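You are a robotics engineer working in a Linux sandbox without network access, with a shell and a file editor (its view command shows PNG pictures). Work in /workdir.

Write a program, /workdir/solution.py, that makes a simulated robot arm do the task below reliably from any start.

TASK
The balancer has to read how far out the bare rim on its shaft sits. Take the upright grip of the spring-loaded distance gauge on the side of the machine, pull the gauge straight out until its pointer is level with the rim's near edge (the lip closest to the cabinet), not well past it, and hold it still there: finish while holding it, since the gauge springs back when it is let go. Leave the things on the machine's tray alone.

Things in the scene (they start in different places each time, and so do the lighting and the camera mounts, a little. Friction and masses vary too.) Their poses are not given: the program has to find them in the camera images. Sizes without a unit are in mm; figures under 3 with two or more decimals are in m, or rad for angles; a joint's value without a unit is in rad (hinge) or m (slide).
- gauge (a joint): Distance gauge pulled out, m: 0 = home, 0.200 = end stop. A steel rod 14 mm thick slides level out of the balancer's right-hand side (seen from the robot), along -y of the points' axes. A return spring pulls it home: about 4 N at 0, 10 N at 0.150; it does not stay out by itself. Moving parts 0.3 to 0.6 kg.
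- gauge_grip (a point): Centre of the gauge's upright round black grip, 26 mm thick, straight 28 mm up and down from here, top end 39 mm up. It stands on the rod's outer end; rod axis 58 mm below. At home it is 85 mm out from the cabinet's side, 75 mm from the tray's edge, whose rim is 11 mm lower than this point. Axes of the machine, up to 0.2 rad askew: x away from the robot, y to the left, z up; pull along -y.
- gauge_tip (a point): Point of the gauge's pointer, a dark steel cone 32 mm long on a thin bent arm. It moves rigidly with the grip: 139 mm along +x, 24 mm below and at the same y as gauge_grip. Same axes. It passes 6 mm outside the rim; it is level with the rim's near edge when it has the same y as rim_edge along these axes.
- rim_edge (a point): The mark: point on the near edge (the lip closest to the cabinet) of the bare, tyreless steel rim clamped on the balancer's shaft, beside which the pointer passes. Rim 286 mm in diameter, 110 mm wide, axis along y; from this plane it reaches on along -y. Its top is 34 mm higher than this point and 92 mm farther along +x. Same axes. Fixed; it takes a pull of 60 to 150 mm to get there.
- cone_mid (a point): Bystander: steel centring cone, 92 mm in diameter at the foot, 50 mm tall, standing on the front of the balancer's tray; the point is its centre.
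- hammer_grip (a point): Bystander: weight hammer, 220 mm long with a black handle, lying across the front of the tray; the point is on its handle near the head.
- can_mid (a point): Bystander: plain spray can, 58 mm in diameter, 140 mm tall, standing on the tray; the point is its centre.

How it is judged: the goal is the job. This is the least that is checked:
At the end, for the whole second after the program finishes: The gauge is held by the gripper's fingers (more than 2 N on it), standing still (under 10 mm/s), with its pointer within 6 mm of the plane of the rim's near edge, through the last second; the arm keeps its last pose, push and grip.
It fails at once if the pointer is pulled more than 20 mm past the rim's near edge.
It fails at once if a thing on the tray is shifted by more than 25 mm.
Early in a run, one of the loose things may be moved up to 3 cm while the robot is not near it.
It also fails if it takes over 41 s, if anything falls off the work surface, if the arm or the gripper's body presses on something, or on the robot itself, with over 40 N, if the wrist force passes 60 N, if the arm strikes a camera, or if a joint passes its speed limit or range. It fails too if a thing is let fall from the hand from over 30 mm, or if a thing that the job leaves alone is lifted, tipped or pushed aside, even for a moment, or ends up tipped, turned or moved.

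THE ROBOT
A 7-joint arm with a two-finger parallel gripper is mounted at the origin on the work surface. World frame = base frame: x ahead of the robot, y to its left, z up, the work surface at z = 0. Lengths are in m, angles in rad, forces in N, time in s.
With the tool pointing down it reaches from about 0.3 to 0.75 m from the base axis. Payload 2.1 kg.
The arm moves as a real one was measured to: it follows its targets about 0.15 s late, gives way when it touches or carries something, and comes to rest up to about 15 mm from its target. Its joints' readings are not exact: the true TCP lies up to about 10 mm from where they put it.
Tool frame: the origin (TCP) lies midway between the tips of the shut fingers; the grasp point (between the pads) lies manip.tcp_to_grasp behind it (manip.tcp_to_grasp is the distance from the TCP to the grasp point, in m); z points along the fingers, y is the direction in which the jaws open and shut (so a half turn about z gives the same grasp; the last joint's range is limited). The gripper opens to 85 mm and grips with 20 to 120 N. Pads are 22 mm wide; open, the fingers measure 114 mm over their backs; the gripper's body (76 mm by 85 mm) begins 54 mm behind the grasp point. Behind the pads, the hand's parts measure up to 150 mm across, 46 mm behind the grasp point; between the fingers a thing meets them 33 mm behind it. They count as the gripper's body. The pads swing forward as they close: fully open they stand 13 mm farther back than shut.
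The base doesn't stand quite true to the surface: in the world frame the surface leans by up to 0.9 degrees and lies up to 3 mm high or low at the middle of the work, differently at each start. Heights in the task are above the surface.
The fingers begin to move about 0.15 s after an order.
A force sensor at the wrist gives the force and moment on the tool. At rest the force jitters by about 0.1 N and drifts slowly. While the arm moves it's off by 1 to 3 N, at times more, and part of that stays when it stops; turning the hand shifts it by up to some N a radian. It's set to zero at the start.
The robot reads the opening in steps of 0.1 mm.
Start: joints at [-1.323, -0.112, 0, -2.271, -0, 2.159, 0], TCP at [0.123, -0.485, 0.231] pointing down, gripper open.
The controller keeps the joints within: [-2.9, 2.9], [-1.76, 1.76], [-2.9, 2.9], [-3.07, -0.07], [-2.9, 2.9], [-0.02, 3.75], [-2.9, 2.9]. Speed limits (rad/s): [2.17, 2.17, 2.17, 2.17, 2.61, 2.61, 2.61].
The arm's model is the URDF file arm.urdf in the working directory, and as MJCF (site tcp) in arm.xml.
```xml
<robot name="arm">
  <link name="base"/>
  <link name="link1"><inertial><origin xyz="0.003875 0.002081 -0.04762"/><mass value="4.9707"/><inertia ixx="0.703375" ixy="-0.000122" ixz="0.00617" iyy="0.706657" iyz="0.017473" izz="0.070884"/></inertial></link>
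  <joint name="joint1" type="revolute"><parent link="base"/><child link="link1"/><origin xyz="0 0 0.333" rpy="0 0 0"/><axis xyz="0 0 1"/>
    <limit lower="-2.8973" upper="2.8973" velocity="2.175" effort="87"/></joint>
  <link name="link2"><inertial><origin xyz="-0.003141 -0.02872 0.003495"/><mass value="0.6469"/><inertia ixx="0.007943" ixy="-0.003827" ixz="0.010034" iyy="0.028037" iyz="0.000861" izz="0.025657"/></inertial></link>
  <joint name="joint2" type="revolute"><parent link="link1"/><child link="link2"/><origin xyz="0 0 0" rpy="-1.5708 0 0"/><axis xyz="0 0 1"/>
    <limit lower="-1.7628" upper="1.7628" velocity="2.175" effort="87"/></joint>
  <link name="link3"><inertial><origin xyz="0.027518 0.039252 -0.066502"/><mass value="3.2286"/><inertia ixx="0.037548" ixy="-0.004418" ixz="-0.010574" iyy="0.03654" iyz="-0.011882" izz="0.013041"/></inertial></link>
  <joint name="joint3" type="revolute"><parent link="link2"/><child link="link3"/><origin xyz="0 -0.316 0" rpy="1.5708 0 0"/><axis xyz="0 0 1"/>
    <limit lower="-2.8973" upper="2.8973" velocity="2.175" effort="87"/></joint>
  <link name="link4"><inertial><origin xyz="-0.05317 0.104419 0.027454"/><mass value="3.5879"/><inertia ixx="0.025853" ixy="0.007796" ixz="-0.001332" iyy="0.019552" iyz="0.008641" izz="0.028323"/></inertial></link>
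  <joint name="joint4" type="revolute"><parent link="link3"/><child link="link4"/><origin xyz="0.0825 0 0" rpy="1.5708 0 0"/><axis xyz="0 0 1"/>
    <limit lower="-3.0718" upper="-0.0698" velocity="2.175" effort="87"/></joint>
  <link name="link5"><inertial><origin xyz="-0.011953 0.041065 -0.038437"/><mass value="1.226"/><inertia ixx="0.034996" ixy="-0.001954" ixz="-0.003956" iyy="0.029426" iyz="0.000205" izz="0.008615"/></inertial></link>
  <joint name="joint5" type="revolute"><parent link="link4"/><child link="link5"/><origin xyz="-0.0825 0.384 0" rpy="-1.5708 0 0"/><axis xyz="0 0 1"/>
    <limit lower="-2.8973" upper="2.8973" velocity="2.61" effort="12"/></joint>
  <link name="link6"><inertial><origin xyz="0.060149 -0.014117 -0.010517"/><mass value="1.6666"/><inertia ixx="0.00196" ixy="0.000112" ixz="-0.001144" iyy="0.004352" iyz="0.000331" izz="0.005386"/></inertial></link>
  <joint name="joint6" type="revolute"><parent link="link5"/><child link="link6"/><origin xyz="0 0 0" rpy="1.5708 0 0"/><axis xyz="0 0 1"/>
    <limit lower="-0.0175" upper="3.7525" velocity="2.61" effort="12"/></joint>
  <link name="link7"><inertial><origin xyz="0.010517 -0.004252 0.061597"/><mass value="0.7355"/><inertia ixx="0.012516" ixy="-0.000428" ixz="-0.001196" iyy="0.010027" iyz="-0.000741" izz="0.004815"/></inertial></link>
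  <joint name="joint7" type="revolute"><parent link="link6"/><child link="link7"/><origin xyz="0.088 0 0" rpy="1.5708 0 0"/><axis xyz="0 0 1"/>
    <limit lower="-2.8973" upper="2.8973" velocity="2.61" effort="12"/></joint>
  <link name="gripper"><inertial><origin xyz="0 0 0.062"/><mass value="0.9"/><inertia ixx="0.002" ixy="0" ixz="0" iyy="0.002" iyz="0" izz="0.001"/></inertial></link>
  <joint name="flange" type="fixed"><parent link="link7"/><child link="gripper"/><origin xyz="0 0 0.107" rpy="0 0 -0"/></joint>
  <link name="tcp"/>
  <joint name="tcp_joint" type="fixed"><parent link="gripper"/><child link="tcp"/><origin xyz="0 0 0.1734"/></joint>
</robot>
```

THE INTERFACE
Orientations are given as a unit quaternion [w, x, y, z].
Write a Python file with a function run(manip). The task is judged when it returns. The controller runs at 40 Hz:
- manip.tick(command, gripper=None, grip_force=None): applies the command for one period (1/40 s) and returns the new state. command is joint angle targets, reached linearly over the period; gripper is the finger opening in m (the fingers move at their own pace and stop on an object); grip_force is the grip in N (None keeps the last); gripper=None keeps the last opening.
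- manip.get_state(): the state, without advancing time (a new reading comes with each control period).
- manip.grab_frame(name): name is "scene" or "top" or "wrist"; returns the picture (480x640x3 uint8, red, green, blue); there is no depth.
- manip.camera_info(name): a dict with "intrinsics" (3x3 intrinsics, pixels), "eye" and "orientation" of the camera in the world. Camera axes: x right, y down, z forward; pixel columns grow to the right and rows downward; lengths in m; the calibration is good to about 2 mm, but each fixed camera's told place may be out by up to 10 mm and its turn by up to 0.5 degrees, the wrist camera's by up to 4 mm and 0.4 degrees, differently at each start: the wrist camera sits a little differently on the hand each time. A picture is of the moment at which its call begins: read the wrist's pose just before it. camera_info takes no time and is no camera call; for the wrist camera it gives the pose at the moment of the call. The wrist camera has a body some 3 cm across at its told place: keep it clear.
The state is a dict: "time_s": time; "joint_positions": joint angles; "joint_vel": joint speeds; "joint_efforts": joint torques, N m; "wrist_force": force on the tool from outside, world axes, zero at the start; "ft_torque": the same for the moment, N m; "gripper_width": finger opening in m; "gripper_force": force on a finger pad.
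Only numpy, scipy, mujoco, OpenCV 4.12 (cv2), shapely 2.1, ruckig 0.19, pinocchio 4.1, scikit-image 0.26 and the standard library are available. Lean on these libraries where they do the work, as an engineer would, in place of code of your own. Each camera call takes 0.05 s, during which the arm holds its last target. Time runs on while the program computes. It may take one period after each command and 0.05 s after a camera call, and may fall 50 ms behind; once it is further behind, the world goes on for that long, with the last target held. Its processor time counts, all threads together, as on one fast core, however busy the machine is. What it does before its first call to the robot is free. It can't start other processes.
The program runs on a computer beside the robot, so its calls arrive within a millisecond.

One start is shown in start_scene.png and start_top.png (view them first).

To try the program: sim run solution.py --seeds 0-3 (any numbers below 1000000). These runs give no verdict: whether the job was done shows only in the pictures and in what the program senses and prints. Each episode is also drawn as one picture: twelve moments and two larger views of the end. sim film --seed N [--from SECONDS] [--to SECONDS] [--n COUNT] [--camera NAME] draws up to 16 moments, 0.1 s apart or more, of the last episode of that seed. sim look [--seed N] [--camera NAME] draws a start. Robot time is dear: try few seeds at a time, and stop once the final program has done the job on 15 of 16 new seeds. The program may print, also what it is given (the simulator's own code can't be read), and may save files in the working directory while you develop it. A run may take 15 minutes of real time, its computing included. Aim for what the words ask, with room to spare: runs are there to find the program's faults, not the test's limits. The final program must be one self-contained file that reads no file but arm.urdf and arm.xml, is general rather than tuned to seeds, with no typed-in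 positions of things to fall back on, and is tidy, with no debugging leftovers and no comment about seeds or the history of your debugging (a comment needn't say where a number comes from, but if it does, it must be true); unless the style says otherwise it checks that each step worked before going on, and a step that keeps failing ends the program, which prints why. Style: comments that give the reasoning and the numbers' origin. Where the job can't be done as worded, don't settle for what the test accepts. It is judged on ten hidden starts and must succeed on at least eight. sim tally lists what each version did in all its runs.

View /workdir/start_scene.png

View /workdir/start_top.png

```bash
cd /workdir; ls -la; cat arm.xml; sim --help; nproc
```

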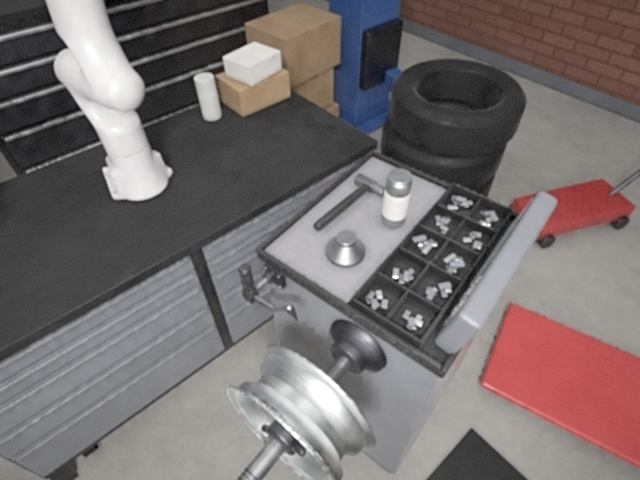

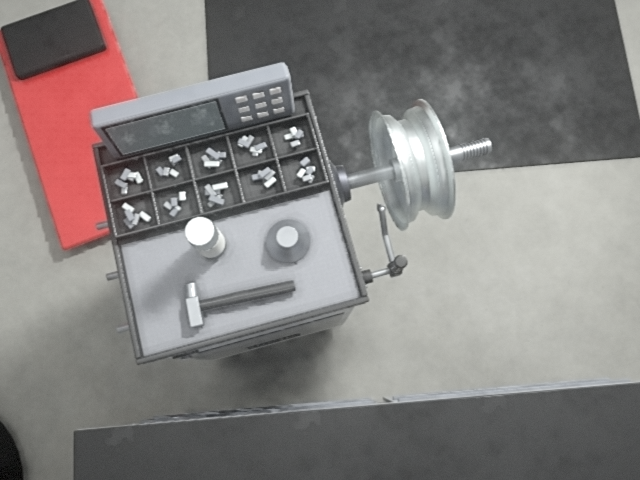

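```text
total 800
drwxr-xr-x  3 agent agent   4096 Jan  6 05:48 .
drwxr-xr-x 23 root  root    4096 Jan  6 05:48 ..
-rw-r--r--  1 agent agent   3563 Jan  1  1970 arm.urdf
-rw-r--r--  1 agent agent   2534 Jan  1  1970 arm.xml
drwxr-xr-x  2 agent agent   4096 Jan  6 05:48 pics
-rw-r--r--  1 agent agent 426869 Jan  1  1970 start_scene.png
-rw-r--r--  1 agent agent 367717 Jan  1  1970 start_top.png
<mujoco model="arm">
  <compiler angle="radian" eulerseq="XYZ"/>
  <worldbody>
    <body name="link1" pos="0 0 0.333" euler="0 0 0">
      <joint name="joint1" axis="0 0 1" range="-2.8973 2.8973" armature="0.178"/>
      <inertial pos="0.003875 0.002081 -0.04762" mass="4.9707" fullinertia="0.703375 0.706657 0.070884 -0.000122 0.00617 0.017473"/>
      <body name="link2" pos="0 0 0" euler="-1.5708 0 0">
        <joint name="joint2" axis="0 0 1" range="-1.7628 1.7628" armature="0.224"/>
        <inertial pos="-0.003141 -0.02872 0.003495" mass="0.6469" fullinertia="0.007943 0.028037 0.025657 -0.003827 0.010034 0.000861"/>
        <body name="link3" pos="0 -0.316 0" euler="1.5708 0 0">
          <joint name="joint3" axis="0 0 1" range="-2.8973 2.8973" armature="0.163"/>
          <inertial pos="0.027518 0.039252 -0.066502" mass="3.2286" fullinertia="0.037548 0.03654 0.013041 -0.004418 -0.010574 -0.011882"/>
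          <body name="link4" pos="0.0825 0 0" euler="1.5708 0 0">
            <joint name="joint4" axis="0 0 1" range="-3.0718 -0.0698" armature="0.0147"/>
            <inertial pos="-0.05317 0.104419 0.027454" mass="3.5879" fullinertia="0.025853 0.019552 0.028323 0.007796 -0.001332 0.008641"/>
            <body name="link5" pos="-0.0825 0.384 0" euler="-1.5708 0 0">
              <joint name="joint5" axis="0 0 1" range="-2.8973 2.8973" armature="0.0793"/>
              <inertial pos="-0.011953 0.041065 -0.038437" mass="1.226" fullinertia="0.034996 0.029426 0.008615 -0.001954 -0.003956 0.000205"/>
              <body name="link6" pos="0 0 0" euler="1.5708 0 0">
                <joint name="joint6" axis="0 0 1" range="-0.0175 3.7525" armature="0.0414"/>
                <inertial pos="0.060149 -0.014117 -0.010517" mass="1.6666" fullinertia="0.00196 0.004352 0.005386 0.000112 -0.001144 0.000331"/>
                <body name="link7" pos="0.088 0 0" euler="1.5708 0 0">
                  <joint name="joint7" axis="0 0 1" range="-2.8973 2.8973" armature="0.0268"/>
                  <inertial pos="0.010517 -0.004252 0.061597" mass="0.7355" fullinertia="0.012516 0.010027 0.004815 -0.000428 -0.001196 -0.000741"/>
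                  <body name="gripper" pos="0 0 0.107" euler="0 0 -0">
                    <inertial pos="0 0 0.062" mass="0.9" diaginertia="0.002 0.002 0.001"/>
                    <site name="tcp" pos="0 0 0.1734"/>
                  </body>
                </body>
              </body>
            </body>
          </body>
        </body>
      </body>
    </body>
  </worldbody>
</mujoco>usage: sim [-h] {run,look,film,tally} ...

positional arguments:
  {run,look,film,tally}

options:
  -h, --help            show this help message and exit
4
```

```bash
cd /workdir; sim run --help; sim look --help; sim film --help; sim tally --help; ls pics; python -c "import cv2,sys;print(sys.version)"
python -c "
import cv2
for n,(x0,y0,x1,y1) in dict(top=(320,80,520,320),scene=(200,240,400,480)).items():
    im=cv2.imread(f'start_{n}.png');cv2.imwrite(f'/tmp/z_{n}.png',cv2.resize(im[y0:y1,x0:x1],None,fx=4,fy=4,interpolation=cv2.INTER_CUBIC))
"
```

View /tmp/z_top.png

View /tmp/z_scene.png

```text
usage: sim run [-h] [--seeds SEEDS] [--film] program

positional arguments:
  program

options:
  -h, --help     show this help message and exit
  --seeds SEEDS
  --film
usage: sim look [-h] [--seed SEED] [--camera CAMERA]

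options:
  -h, --help       show this help message and exit
  --seed SEED
  --camera CAMERA
usage: sim film [-h] [--seed SEED] [--from START] [--to STOP] [--n N]
                [--camera CAMERA]

options:
  -h, --help       show this help message and exit
  --seed SEED
  --from START
  --to STOP
  --n N
  --camera CAMERA
usage: sim tally [-h] [program]

positional arguments:
  program

options:
  -h, --help  show this help message and exit
3.13.15 (main, Aug  5 2026, 12:25:43) [GCC 15.3.0]
```

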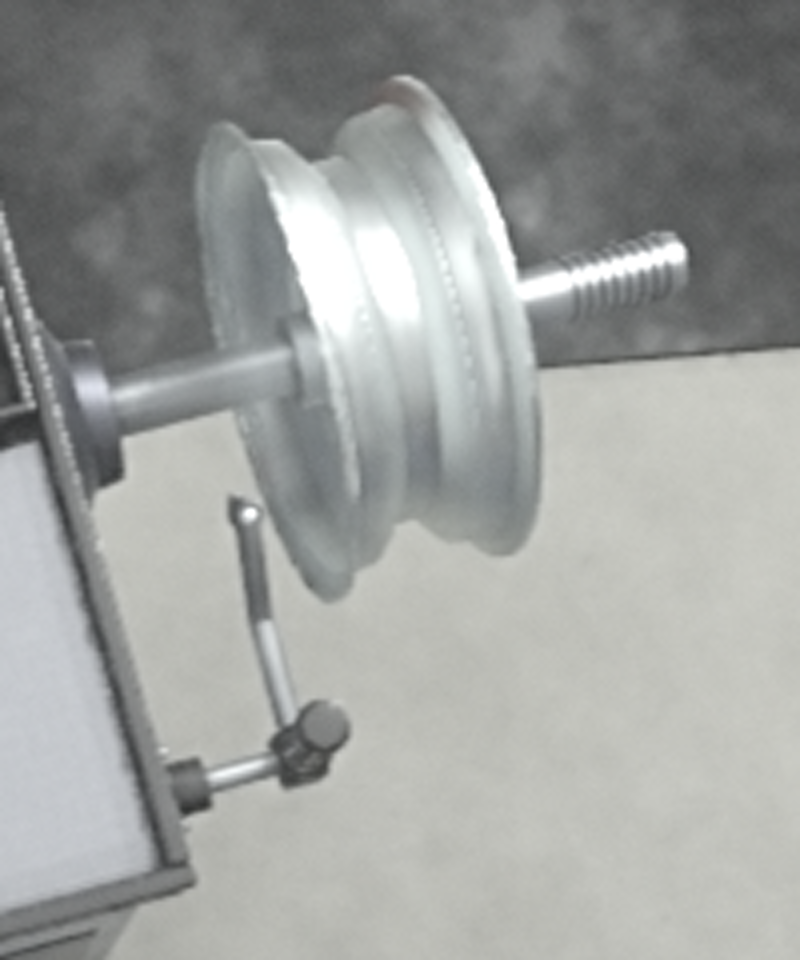

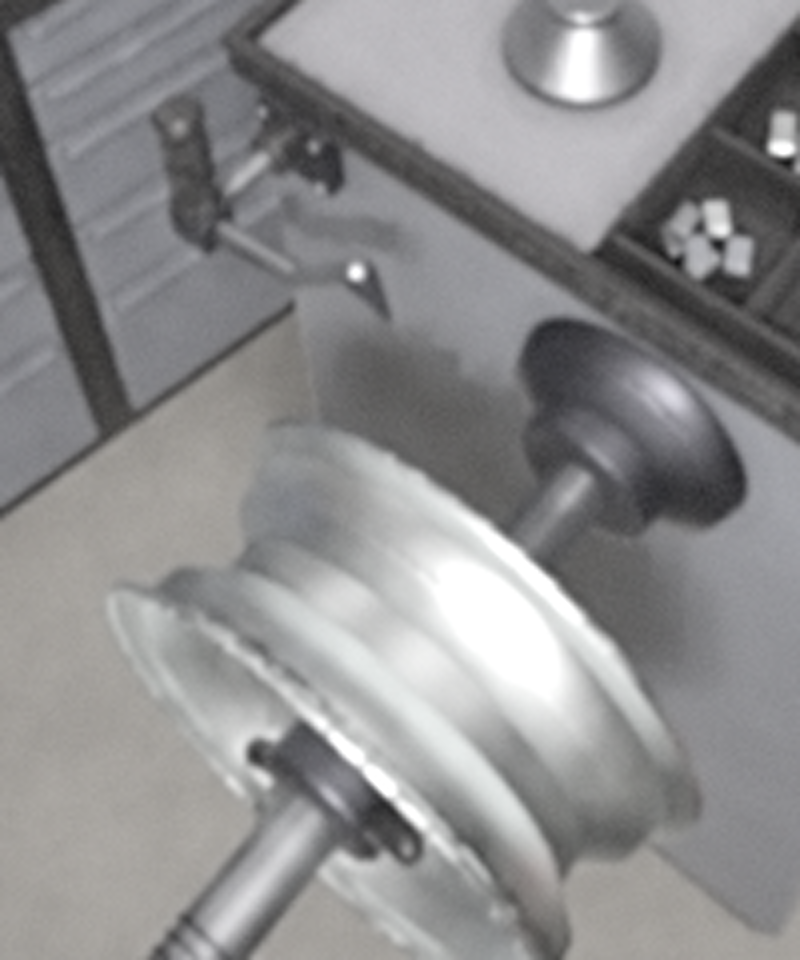

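```bash
cd /workdir; for s in 0 1 2 3 4 5; do for c in top scene; do sim look --seed $s --camera $c; done; done; sim look --seed 0 --camera wrist; ls pics
```

```text
picture: /workdir/pics/look_1.png
picture: /workdir/pics/look_2.png
picture: /workdir/pics/look_3.png
picture: /workdir/pics/look_4.png
picture: /workdir/pics/look_5.png
picture: /workdir/pics/look_6.png
picture: /workdir/pics/look_7.png
picture: /workdir/pics/look_8.png
picture: /workdir/pics/look_9.png
picture: /workdir/pics/look_10.png
picture: /workdir/pics/look_11.png
picture: /workdir/pics/look_12.png
picture: /workdir/pics/look_13.png
look_1.png
look_10.png
look_11.png
look_12.png
look_13.png
look_2.png
look_3.png
look_4.png
look_5.png
look_6.png
look_7.png
look_8.png
look_9.png
```

```bash
cd /workdir; python -c "
import cv2,numpy as np
I=[cv2.imread(f'pics/look_{i}.png') for i in range(1,14)]
print([i.shape for i in I])
cv2.imwrite('/tmp/a.png',np.vstack([np.hstack(I[0:6:2]),np.hstack(I[6:12:2])]))
cv2.imwrite('/tmp/b.png',np.vstack([np.hstack(I[1:6:2]),np.hstack(I[7:12:2])]))
"
```

View /tmp/a.png

View /tmp/b.png

View /workdir/pics/look_13.png

```text
[(480, 640, 3), (480, 640, 3), (480, 640, 3), (480, 640, 3), (480, 640, 3), (480, 640, 3), (480, 640, 3), (480, 640, 3), (480, 640, 3), (480, 640, 3), (480, 640, 3), (480, 640, 3), (480, 640, 3)]
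```

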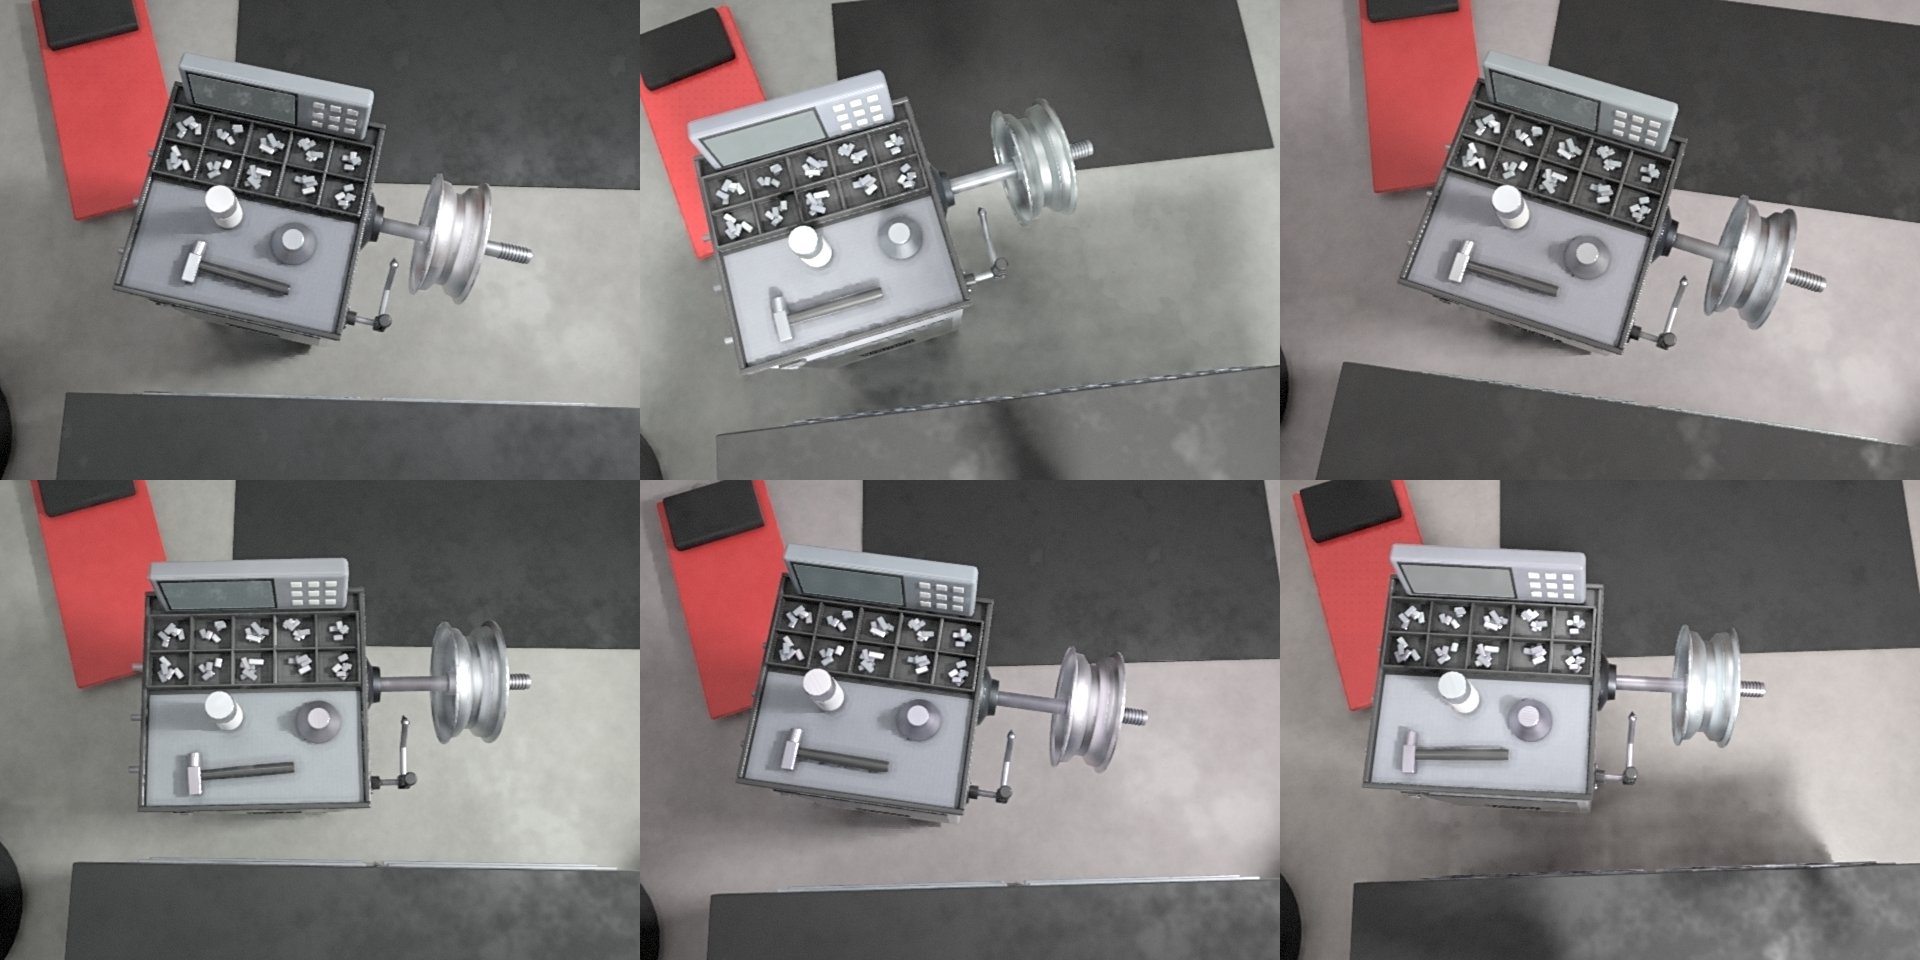

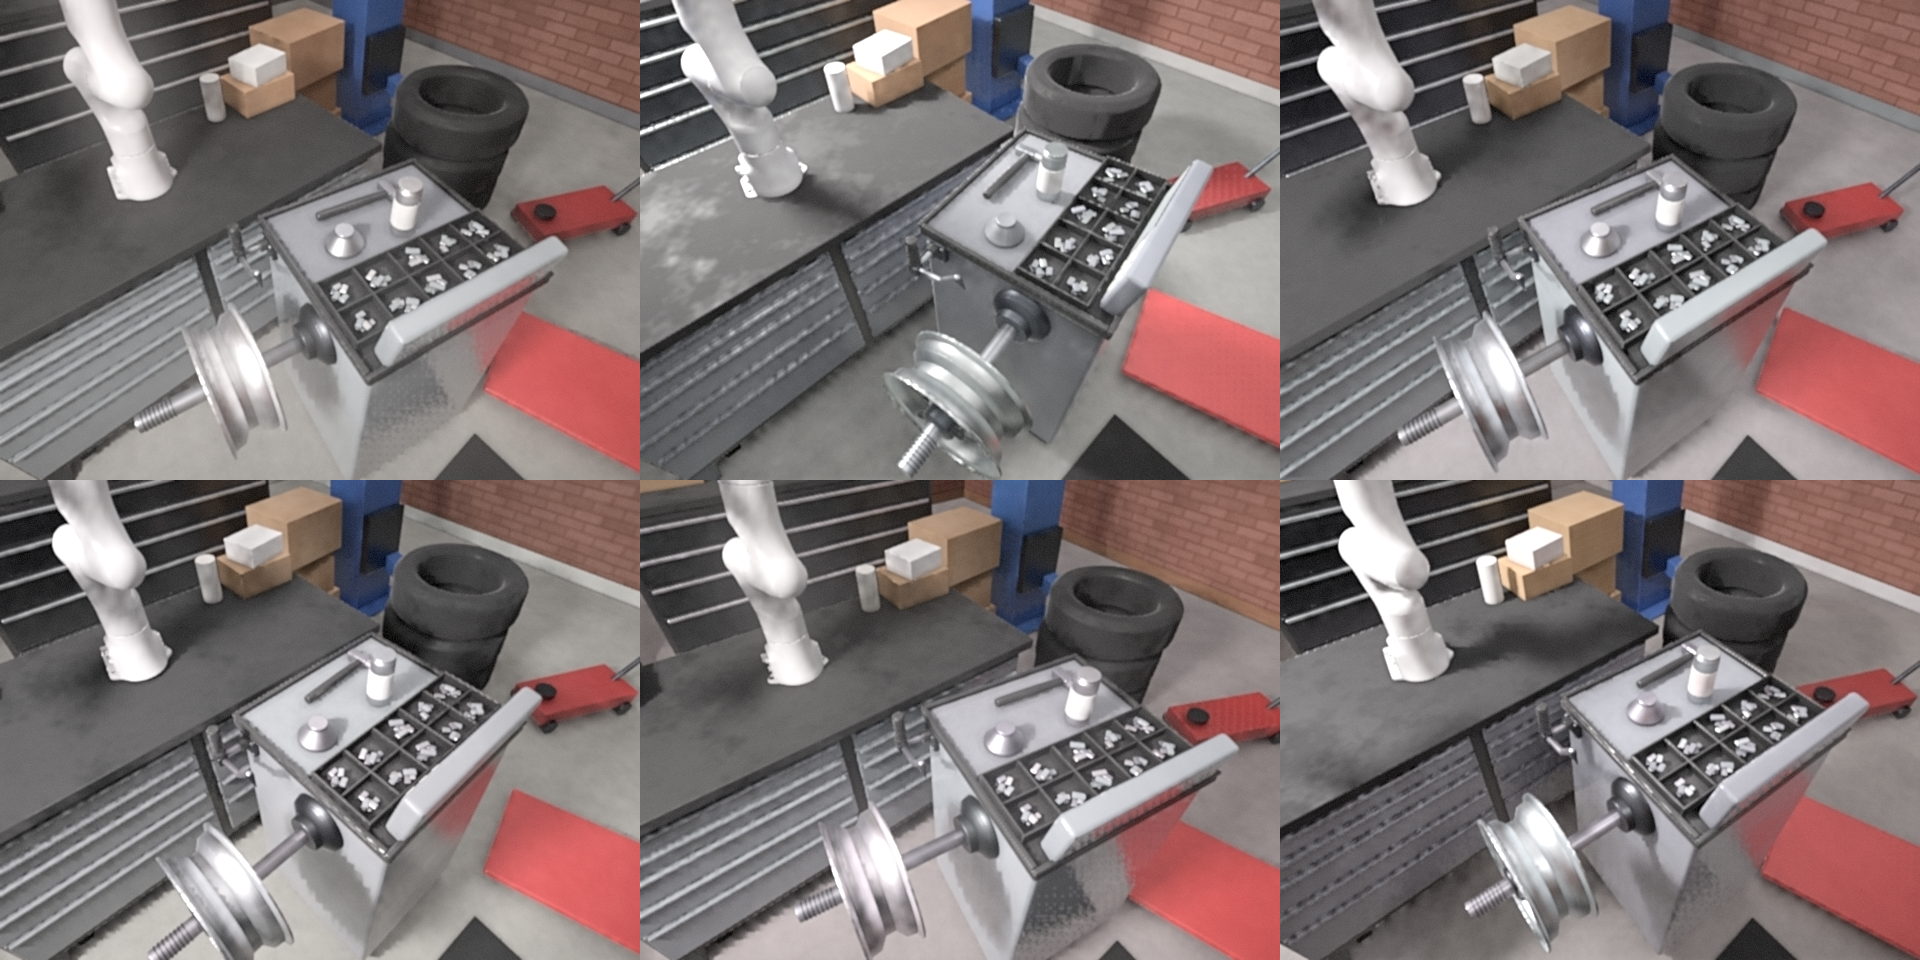

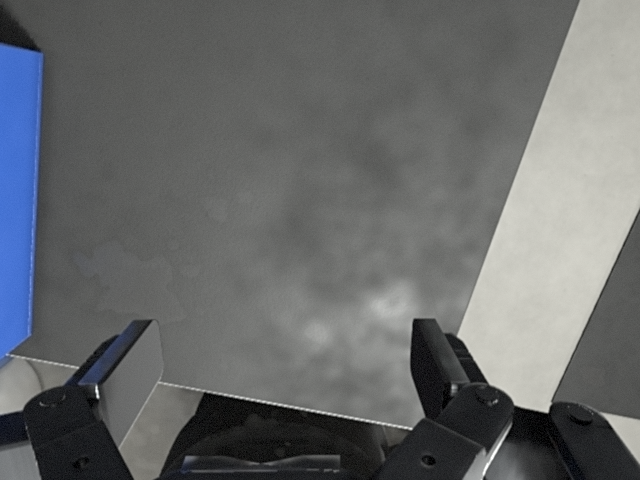

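```bash
cd /workdir; mkdir -p dev data; cat > dev/probe.py <<'E'
import numpy as np, pickle, glob
def run(manip):
    s=manip.get_state(); print(s, manip.tcp_to_grasp, [a for a in dir(manip) if a[0]!='_'])
    d={'state':s}
    for c in ['top','scene','wrist']:
        i=manip.camera_info(c); print(c,i)
        d[c]=(i,manip.grab_frame(c))
    n=len(glob.glob('data/p_*.pkl'))
    pickle.dump(d,open(f'data/p_{n}.pkl','wb'))
E
time sim run dev/probe.py --seeds 0; ls data pics; sim tally
```

```text
seed 0: ran (1.45 s)
  peaks (forces smoothed over 0.04 s; joint_speed as a share of its limit): {'wrist_N': 0.06, 'joint_speed': 0.0}
  printed:
    {'time_s': 0.0, 'joint_positions': array([-1.32300141e+00, -1.12167391e-01,  3.92943892e-05, -2.27238190e+00,
           -3.41863215e-08,  2.15901519e+00,  2.82572919e-06]), 'joint_vel': array([-0.00197935, -0.00080643, -0.0015954 ,  0.00013796,  0.0008898 ,
            0.00283519,  0.00036193]), 'joint_efforts': array([ -0.06135849, -26.08241054,  -0.18825823,  22.79463786,
             0.58260782,   2.55454369,   0.04676332]), 'wrist_force': array([0., 0., 0.]), 'ft_torque': array([-0.00354998, -0.00229626, -0.00533974]), 'gripper_force': 0.0, 'gripper_width': 0.085344} 0.0187 ['IKError', 'camera_info', 'get_state', 'grab_frame', 'tcp_to_grasp', 'tick']
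    top {'intrinsics': array([[573.11439261,   0.        , 314.06576087],
           [  0.        , 573.11439261, 244.63642069],
           [  0.        ,   0.        ,   1.        ]]), 'eye': array([0.38081073, 0.15843102, 1.28289014]), 'orientation': array([-0.07609702,  0.70990822, -0.69655378,  0.07108017])}
    scene {'intrinsics': array([[418.38811747,   0.        , 322.6370141 ],
           [  0.        , 418.38811747, 237.18143704],
           [  0.        ,   0.        ,   1.        ]]), 'eye': array([ 1.09079956, -0.26511613,  0.80780432]), 'orientation': array([-0.34611785,  0.84217385,  0.38473318, -0.15141338])}
    wrist {'intrinsics': array([[424.01656156,   0.        , 321.53140136],
           [  0.        , 424.01656156, 235.76063619],
           [  0.        ,   0.        ,   1.        ]]), 'eye': array([ 0.11694775, -0.40733366,  0.37331405]), 'orientation': array([0.14728809, 0.98139993, 0.12178792, 0.01811338])}
1 run
data:
p_0.pkl

pics:
look_1.png
look_10.png
look_11.png
look_12.png
look_13.png
look_2.png
look_3.png
look_4.png
look_5.png
look_6.png
look_7.png
look_8.png
look_9.png
version 1, dev/probe.py: 1 runs, on seeds 0; peak wrist force 0 N, highest fall 0 mm, largest shift of a thing to be left alone 0 mm
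The program as it stands hasn't run.

real	0m2.236s
user	0m0.020s
sys	0m0.008s
```

```bash
cd /workdir; cat > dev/common.py <<'E'
import numpy as np, pickle, cv2, mujoco
from scipy.spatial.transform import Rotation as Rot
np.set_printoptions(precision=4,suppress=True,linewidth=150)
def cam(i):
    return np.array(i['intrinsics']),np.array(i['eye']),Rot.from_quat(np.roll(i['orientation'],-1)).as_matrix()
def ray(i,uv):
    K,e,R=cam(i); d=R@np.linalg.solve(K,[uv[0],uv[1],1]); return e,d/np.linalg.norm(d)
def proj(i,P):
    K,e,R=cam(i); p=(np.atleast_2d(P)-e)@R@K.T; return p[:,:2]/p[:,2:]
def tri(rays):
    A=sum(np.eye(3)-np.outer(d,d) for e,d in rays); b=sum((np.eye(3)-np.outer(d,d))@e for e,d in rays)
    p=np.linalg.solve(A,b); return p,[round(1e3*np.linalg.norm(np.cross(p-e,d)),1) for e,d in rays]
m=mujoco.MjModel.from_xml_path('/workdir/arm.xml'); dd=mujoco.MjData(m)
def fk(q):
    dd.qpos[:]=q; mujoco.mj_kinematics(m,dd); return dd.site_xpos[0].copy(),dd.site_xmat[0].reshape(3,3).copy()
E
cat > /tmp/t.py <<'E'
import sys; sys.path.insert(0,'/workdir/dev')
from common import *
d=pickle.load(open('/workdir/data/p_0.pkl','rb'))
p,R=fk(d['state']['joint_positions']); print(p,R)
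K,e,Rc=cam(d['wrist'][0]); print(R.T@(e-p)); print(R.T@Rc)
T,S=d['top'][0],d['scene'][0]
for a,b in [((386,321),(234,231)),((395,259),(262,284)),((339,338),(259,215)),((116,287),(413,160)),((531,256),(137,424)),((293,239),(345,230))]:
    print(tri([ray(T,a),ray(S,b)]))
E
python /tmp/t.py
```

```text
[ 0.1225 -0.4841  0.2309] [[ 0.2453 -0.9694 -0.0003]
 [-0.9694 -0.2453  0.0012]
 [-0.0012 -0.     -1.    ]]
[-0.0759 -0.0135 -0.1424]
[[ 0.001   0.9556  0.2947]
 [-1.      0.0008  0.0006]
 [ 0.0003 -0.2947  0.9556]]
(array([0.4699, 0.0255, 0.1522]), [np.float64(0.7), np.float64(0.7)])
(array([0.6021, 0.0017, 0.1105]), [np.float64(1.4), np.float64(1.4)])
(array([0.4359, 0.115 , 0.1234]), [np.float64(0.7), np.float64(0.7)])
(array([0.5301, 0.5706, 0.1259]), [np.float64(0.1), np.float64(0.1)])
(array([ 0.6374, -0.3259, -0.0105]), [np.float64(1.5), np.float64(1.5)])
(array([0.6304, 0.2121, 0.1561]), [np.float64(0.7), np.float64(0.7)])
```

```bash
cd /workdir; cat > /tmp/t.py <<'E'
import sys; sys.path.insert(0,'/workdir/dev')
from common import *
d=pickle.load(open('/workdir/data/p_0.pkl','rb'))
yaw=-np.arctan2(0.5301-0.4359,0.5706-0.115); print(yaw)
o=np.array([0.4359,0.115,0.1234]); ex=np.array([np.cos(yaw),np.sin(yaw),0]); ey=np.array([-ex[1],ex[0],0])
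out=[]
for c in ['top','scene']:
    i,im=d[c]
    X,Y=np.meshgrid(np.arange(550,-100,-1)*1e-3,np.arange(550,-400,-1)*1e-3,indexing='ij')
    P=o+X[...,None]*ex+Y[...,None]*ey
    uv=proj(i,P.reshape(-1,3)).reshape(*X.shape,2).astype('f4')
    r=cv2.remap(im[...,::-1].copy(),uv[...,0],uv[...,1],cv2.INTER_CUBIC)
    for k in range(0,950,50):
        cv2.line(r,(k,0),(k,8),(0,255,255)); cv2.putText(r,str(550-k),(k-10,20),0,.35,(0,255,255))
        cv2.line(r,(0,k),(8,k),(0,255,255)); cv2.putText(r,str(550-k),(10,k+4),0,.35,(0,255,255))
    out.append(r)
cv2.imwrite('/tmp/a.png',np.vstack(out))
E
python /tmp/t.py
cat > /tmp/ik.py <<'E'
import sys; sys.path.insert(0,'/workdir/dev')
from common import *
from scipy.optimize import least_squares
lo=np.array([-2.9,-1.76,-2.9,-3.07,-2.9,-.02,-2.9]);hi=np.array([2.9,1.76,2.9,-.07,2.9,3.75,2.9])
def tool(h,t):
    u=np.array([np.cos(h),np.sin(h),0]); z=u*np.sin(t)-np.array([0,0,np.cos(t)]); x=-(u*np.cos(t)+np.array([0,0,np.sin(t)]))
    return np.c_[x,np.cross(z,x),z]
def ik(p,R,q0):
    def f(q):
        a,b=fk(q); return np.r_[a-p,.3*Rot.from_matrix(b@R.T).as_rotvec(),1e-3*(q-q0)*[1,0,2,0,1,0,1]]
    r=least_squares(f,q0,bounds=(lo+.1,hi-.1)); return r.x,np.linalg.norm(r.fun[:6])
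tc=np.array([-0.0759,-0.0135,-0.1424]); Rc=np.array([[0,.9556,.2947],[-1,0,0],[0,-.2947,.9556]])
for h,t in [(20,35),(30,30),(30,35),(45,30),(45,35),(-45,35),(-30,35)]:
    h_,t_=np.radians([h,t]); R=tool(h_,t_); tcp=np.array([0,0,.018])+.0187*R[:,2]; e=tcp+R@tc
    p=(R@Rc).T@(np.array([.139,0,-.024])-e); print(h,t,'cam',e,'tip px',p[:2]/p[2]*424+[320,240])
    for g,yaw in [((.44,.03,.134),-.2),((.55,0,.134),.2),((.48,-.05,.134),0.2)]:
        for d in (0,.15):
            R=tool(h_+yaw,t_); p=np.array(g)+[d*np.sin(yaw),-d*np.cos(yaw),.018]+.0187*R[:,2]
            print('   ',*ik(p,R,np.array([0,0,0,-2.4,0,2.8,2.2*np.sign(h)])))
E
python /tmp/ik.py
```

View /tmp/a.png

```text
-0.20388733274623583
20 35 cam [-0.0036 -0.0157  0.1629] tip px [385.4237  95.1523]
    [-0.1466 -0.1489  0.4116 -2.6604  2.2259  3.1606  1.0414] 0.00013439086028578802
    [-0.1327 -0.2592 -0.0604 -2.8244  1.6027  2.9619  1.2475] 4.668165414221376e-05
    [-0.0124  0.0605  0.0202 -2.4672  1.3365  2.834   1.3579] 2.684746035884654e-05
    [-0.3279  0.1937  0.0006 -2.2738  1.0993  2.6242  1.3241] 1.646020698745887e-05
    [-0.0778 -0.104  -0.058  -2.6546  1.3284  2.7642  1.2384] 2.5416225426697757e-05
    [-0.4215  0.091  -0.0671 -2.3992  1.0856  2.5425  1.1952] 1.561530015492833e-05
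30 30 cam [ 0.0101 -0.0098  0.1631] tip px [433.9806  93.5862]
    [ 0.3059 -0.2067 -0.0719 -2.8171  1.2831  3.1091  1.775 ] 5.661321236501681e-05
    [-0.0928 -0.2743 -0.1815 -2.8416  1.0847  2.8714  1.5239] 2.606962508993245e-05
    [-0.0603  0.0706  0.018  -2.4365  0.9965  2.7175  1.493 ] 1.642544478107473e-05
    [-0.3545  0.221   0.0033 -2.2075  0.8486  2.5164  1.3849] 1.163404067751057e-05
    [-0.1108 -0.0874 -0.0687 -2.6169  1.0062  2.6653  1.3558] 1.6695407476525956e-05
    [-0.442   0.1198 -0.0597 -2.3334  0.8516  2.4557  1.243 ] 1.1824113865779573e-05
30 35 cam [-0.0009 -0.0161  0.1629] tip px [429.1818 112.0627]
    [ 0.1015 -0.1872  0.1238 -2.7415  1.8657  3.0616  1.2058] 6.853574922879028e-05
    [-0.1524 -0.2688 -0.1349 -2.8306  1.3768  2.8338  1.239 ] 3.159142531674614e-05
    [-0.0689  0.0707  0.0119 -2.4415  1.2078  2.696   1.2871] 2.011056059970645e-05
    [-0.3731  0.2242 -0.0007 -2.2156  0.9983  2.4887  1.2406] 1.3446265696709235e-05
    [-0.1371 -0.0843 -0.0687 -2.6207  1.1842  2.6284  1.174 ] 1.9198001218046295e-05
    [-0.4681  0.1286 -0.0638 -2.3353  0.9773  2.4131  1.1166] 1.298445122390808e-05
45 30 cam [ 0.0123 -0.0068  0.1631] tip px [496.7461 134.9397]
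    [ 0.1886 -0.2262 -0.0765 -2.8022  1.1713  2.9092  1.5564] 2.9118247084812332e-05
    [-0.2068 -0.2435 -0.1724 -2.782   0.9605  2.6687  1.3321] 1.732839782086472e-05
    [-0.1245  0.107   0.0147 -2.3613  0.8864  2.5327  1.3187] 1.2598679625029011e-05
    [-0.401   0.2771  0.0068 -2.102   0.7452  2.3357  1.2217] 9.737037972898402e-06
    [-0.1848 -0.0407 -0.064  -2.5369  0.8782  2.4852  1.192 ] 1.2802201107801951e-05
    [-0.4896  0.1809 -0.0497 -2.2273  0.7364  2.2858  1.0889] 1.0026446733190969e-05
45 35 cam [ 0.0033 -0.0158  0.1629] tip px [490.6243 150.2594]
    [ 0.126  -0.222  -0.0244 -2.787   1.4885  2.8755  1.2472] 3.557193520644197e-05
    [-0.2465 -0.2371 -0.1651 -2.7826  1.1367  2.6248  1.1473] 1.968109118266898e-05
    [-0.146   0.1122  0.0096 -2.3663  1.0319  2.4968  1.1735] 1.4288424328113561e-05
    [-0.4286  0.2889  0.0054 -2.1003  0.8533  2.2941  1.1186] 1.0592872909980445e-05
    [-0.2181 -0.0294 -0.0668 -2.5361  1.0013  2.4358  1.0606] 1.3908596984026905e-05
    [-0.5226  0.1996 -0.0511 -2.217   0.8282  2.2313  0.9973] 1.0530272700567913e-05
-45 35 cam [-0.0158 -0.0033  0.1629] tip px [ 95.0418 150.2594]
    [ 0.1563 -0.1482  0.1018 -2.6752 -1.0208  2.4699 -1.0547] 1.499281405583832e-05
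    [-0.248  -0.2578  0.0345 -2.8146 -1.2951  2.7216 -1.195 ] 2.4760025475943702e-05
    [ 0.0243  0.0614 -0.0181 -2.4637 -1.3089  2.805  -1.3437] 2.5154726359739127e-05
    [-0.1972  0.1787 -0.1326 -2.3409 -1.338   3.0108 -1.5797] 3.6774686537960986e-05
    [-0.1398 -0.1053 -0.0087 -2.6635 -1.4991  2.895  -1.2798] 3.54208097871378e-05
    [-0.405   0.0805 -0.1048 -2.4547 -1.6341  3.1049 -1.4404] 6.275524158091965e-05
-30 35 cam [-0.0144 -0.0073  0.1629] tip px [158.177  112.0627]
    [ 0.0662 -0.2048  0.1004 -2.7551 -1.2126  2.6667 -1.171 ] 2.1379892261739815e-05
    [-0.3078 -0.2611 -0.0435 -2.827  -1.5864  2.9212 -1.2502] 4.19409004512595e-05
    [-0.0633  0.0719 -0.0345 -2.4649 -1.5208  3.0146 -1.4336] 4.388329338077281e-05
    [ 0.1479  0.1988 -0.4351 -2.5125 -0.2613  3.3096 -2.8   ] 4.668628499087687e-05
    [-0.1773 -0.0683 -0.0817 -2.6119 -1.8524  3.0981 -1.239 ] 7.424858415435824e-05
    [-0.2873  0.0835 -0.2    -2.6633 -0.4773  3.3761 -2.8   ] 3.322200184870406e-05
```

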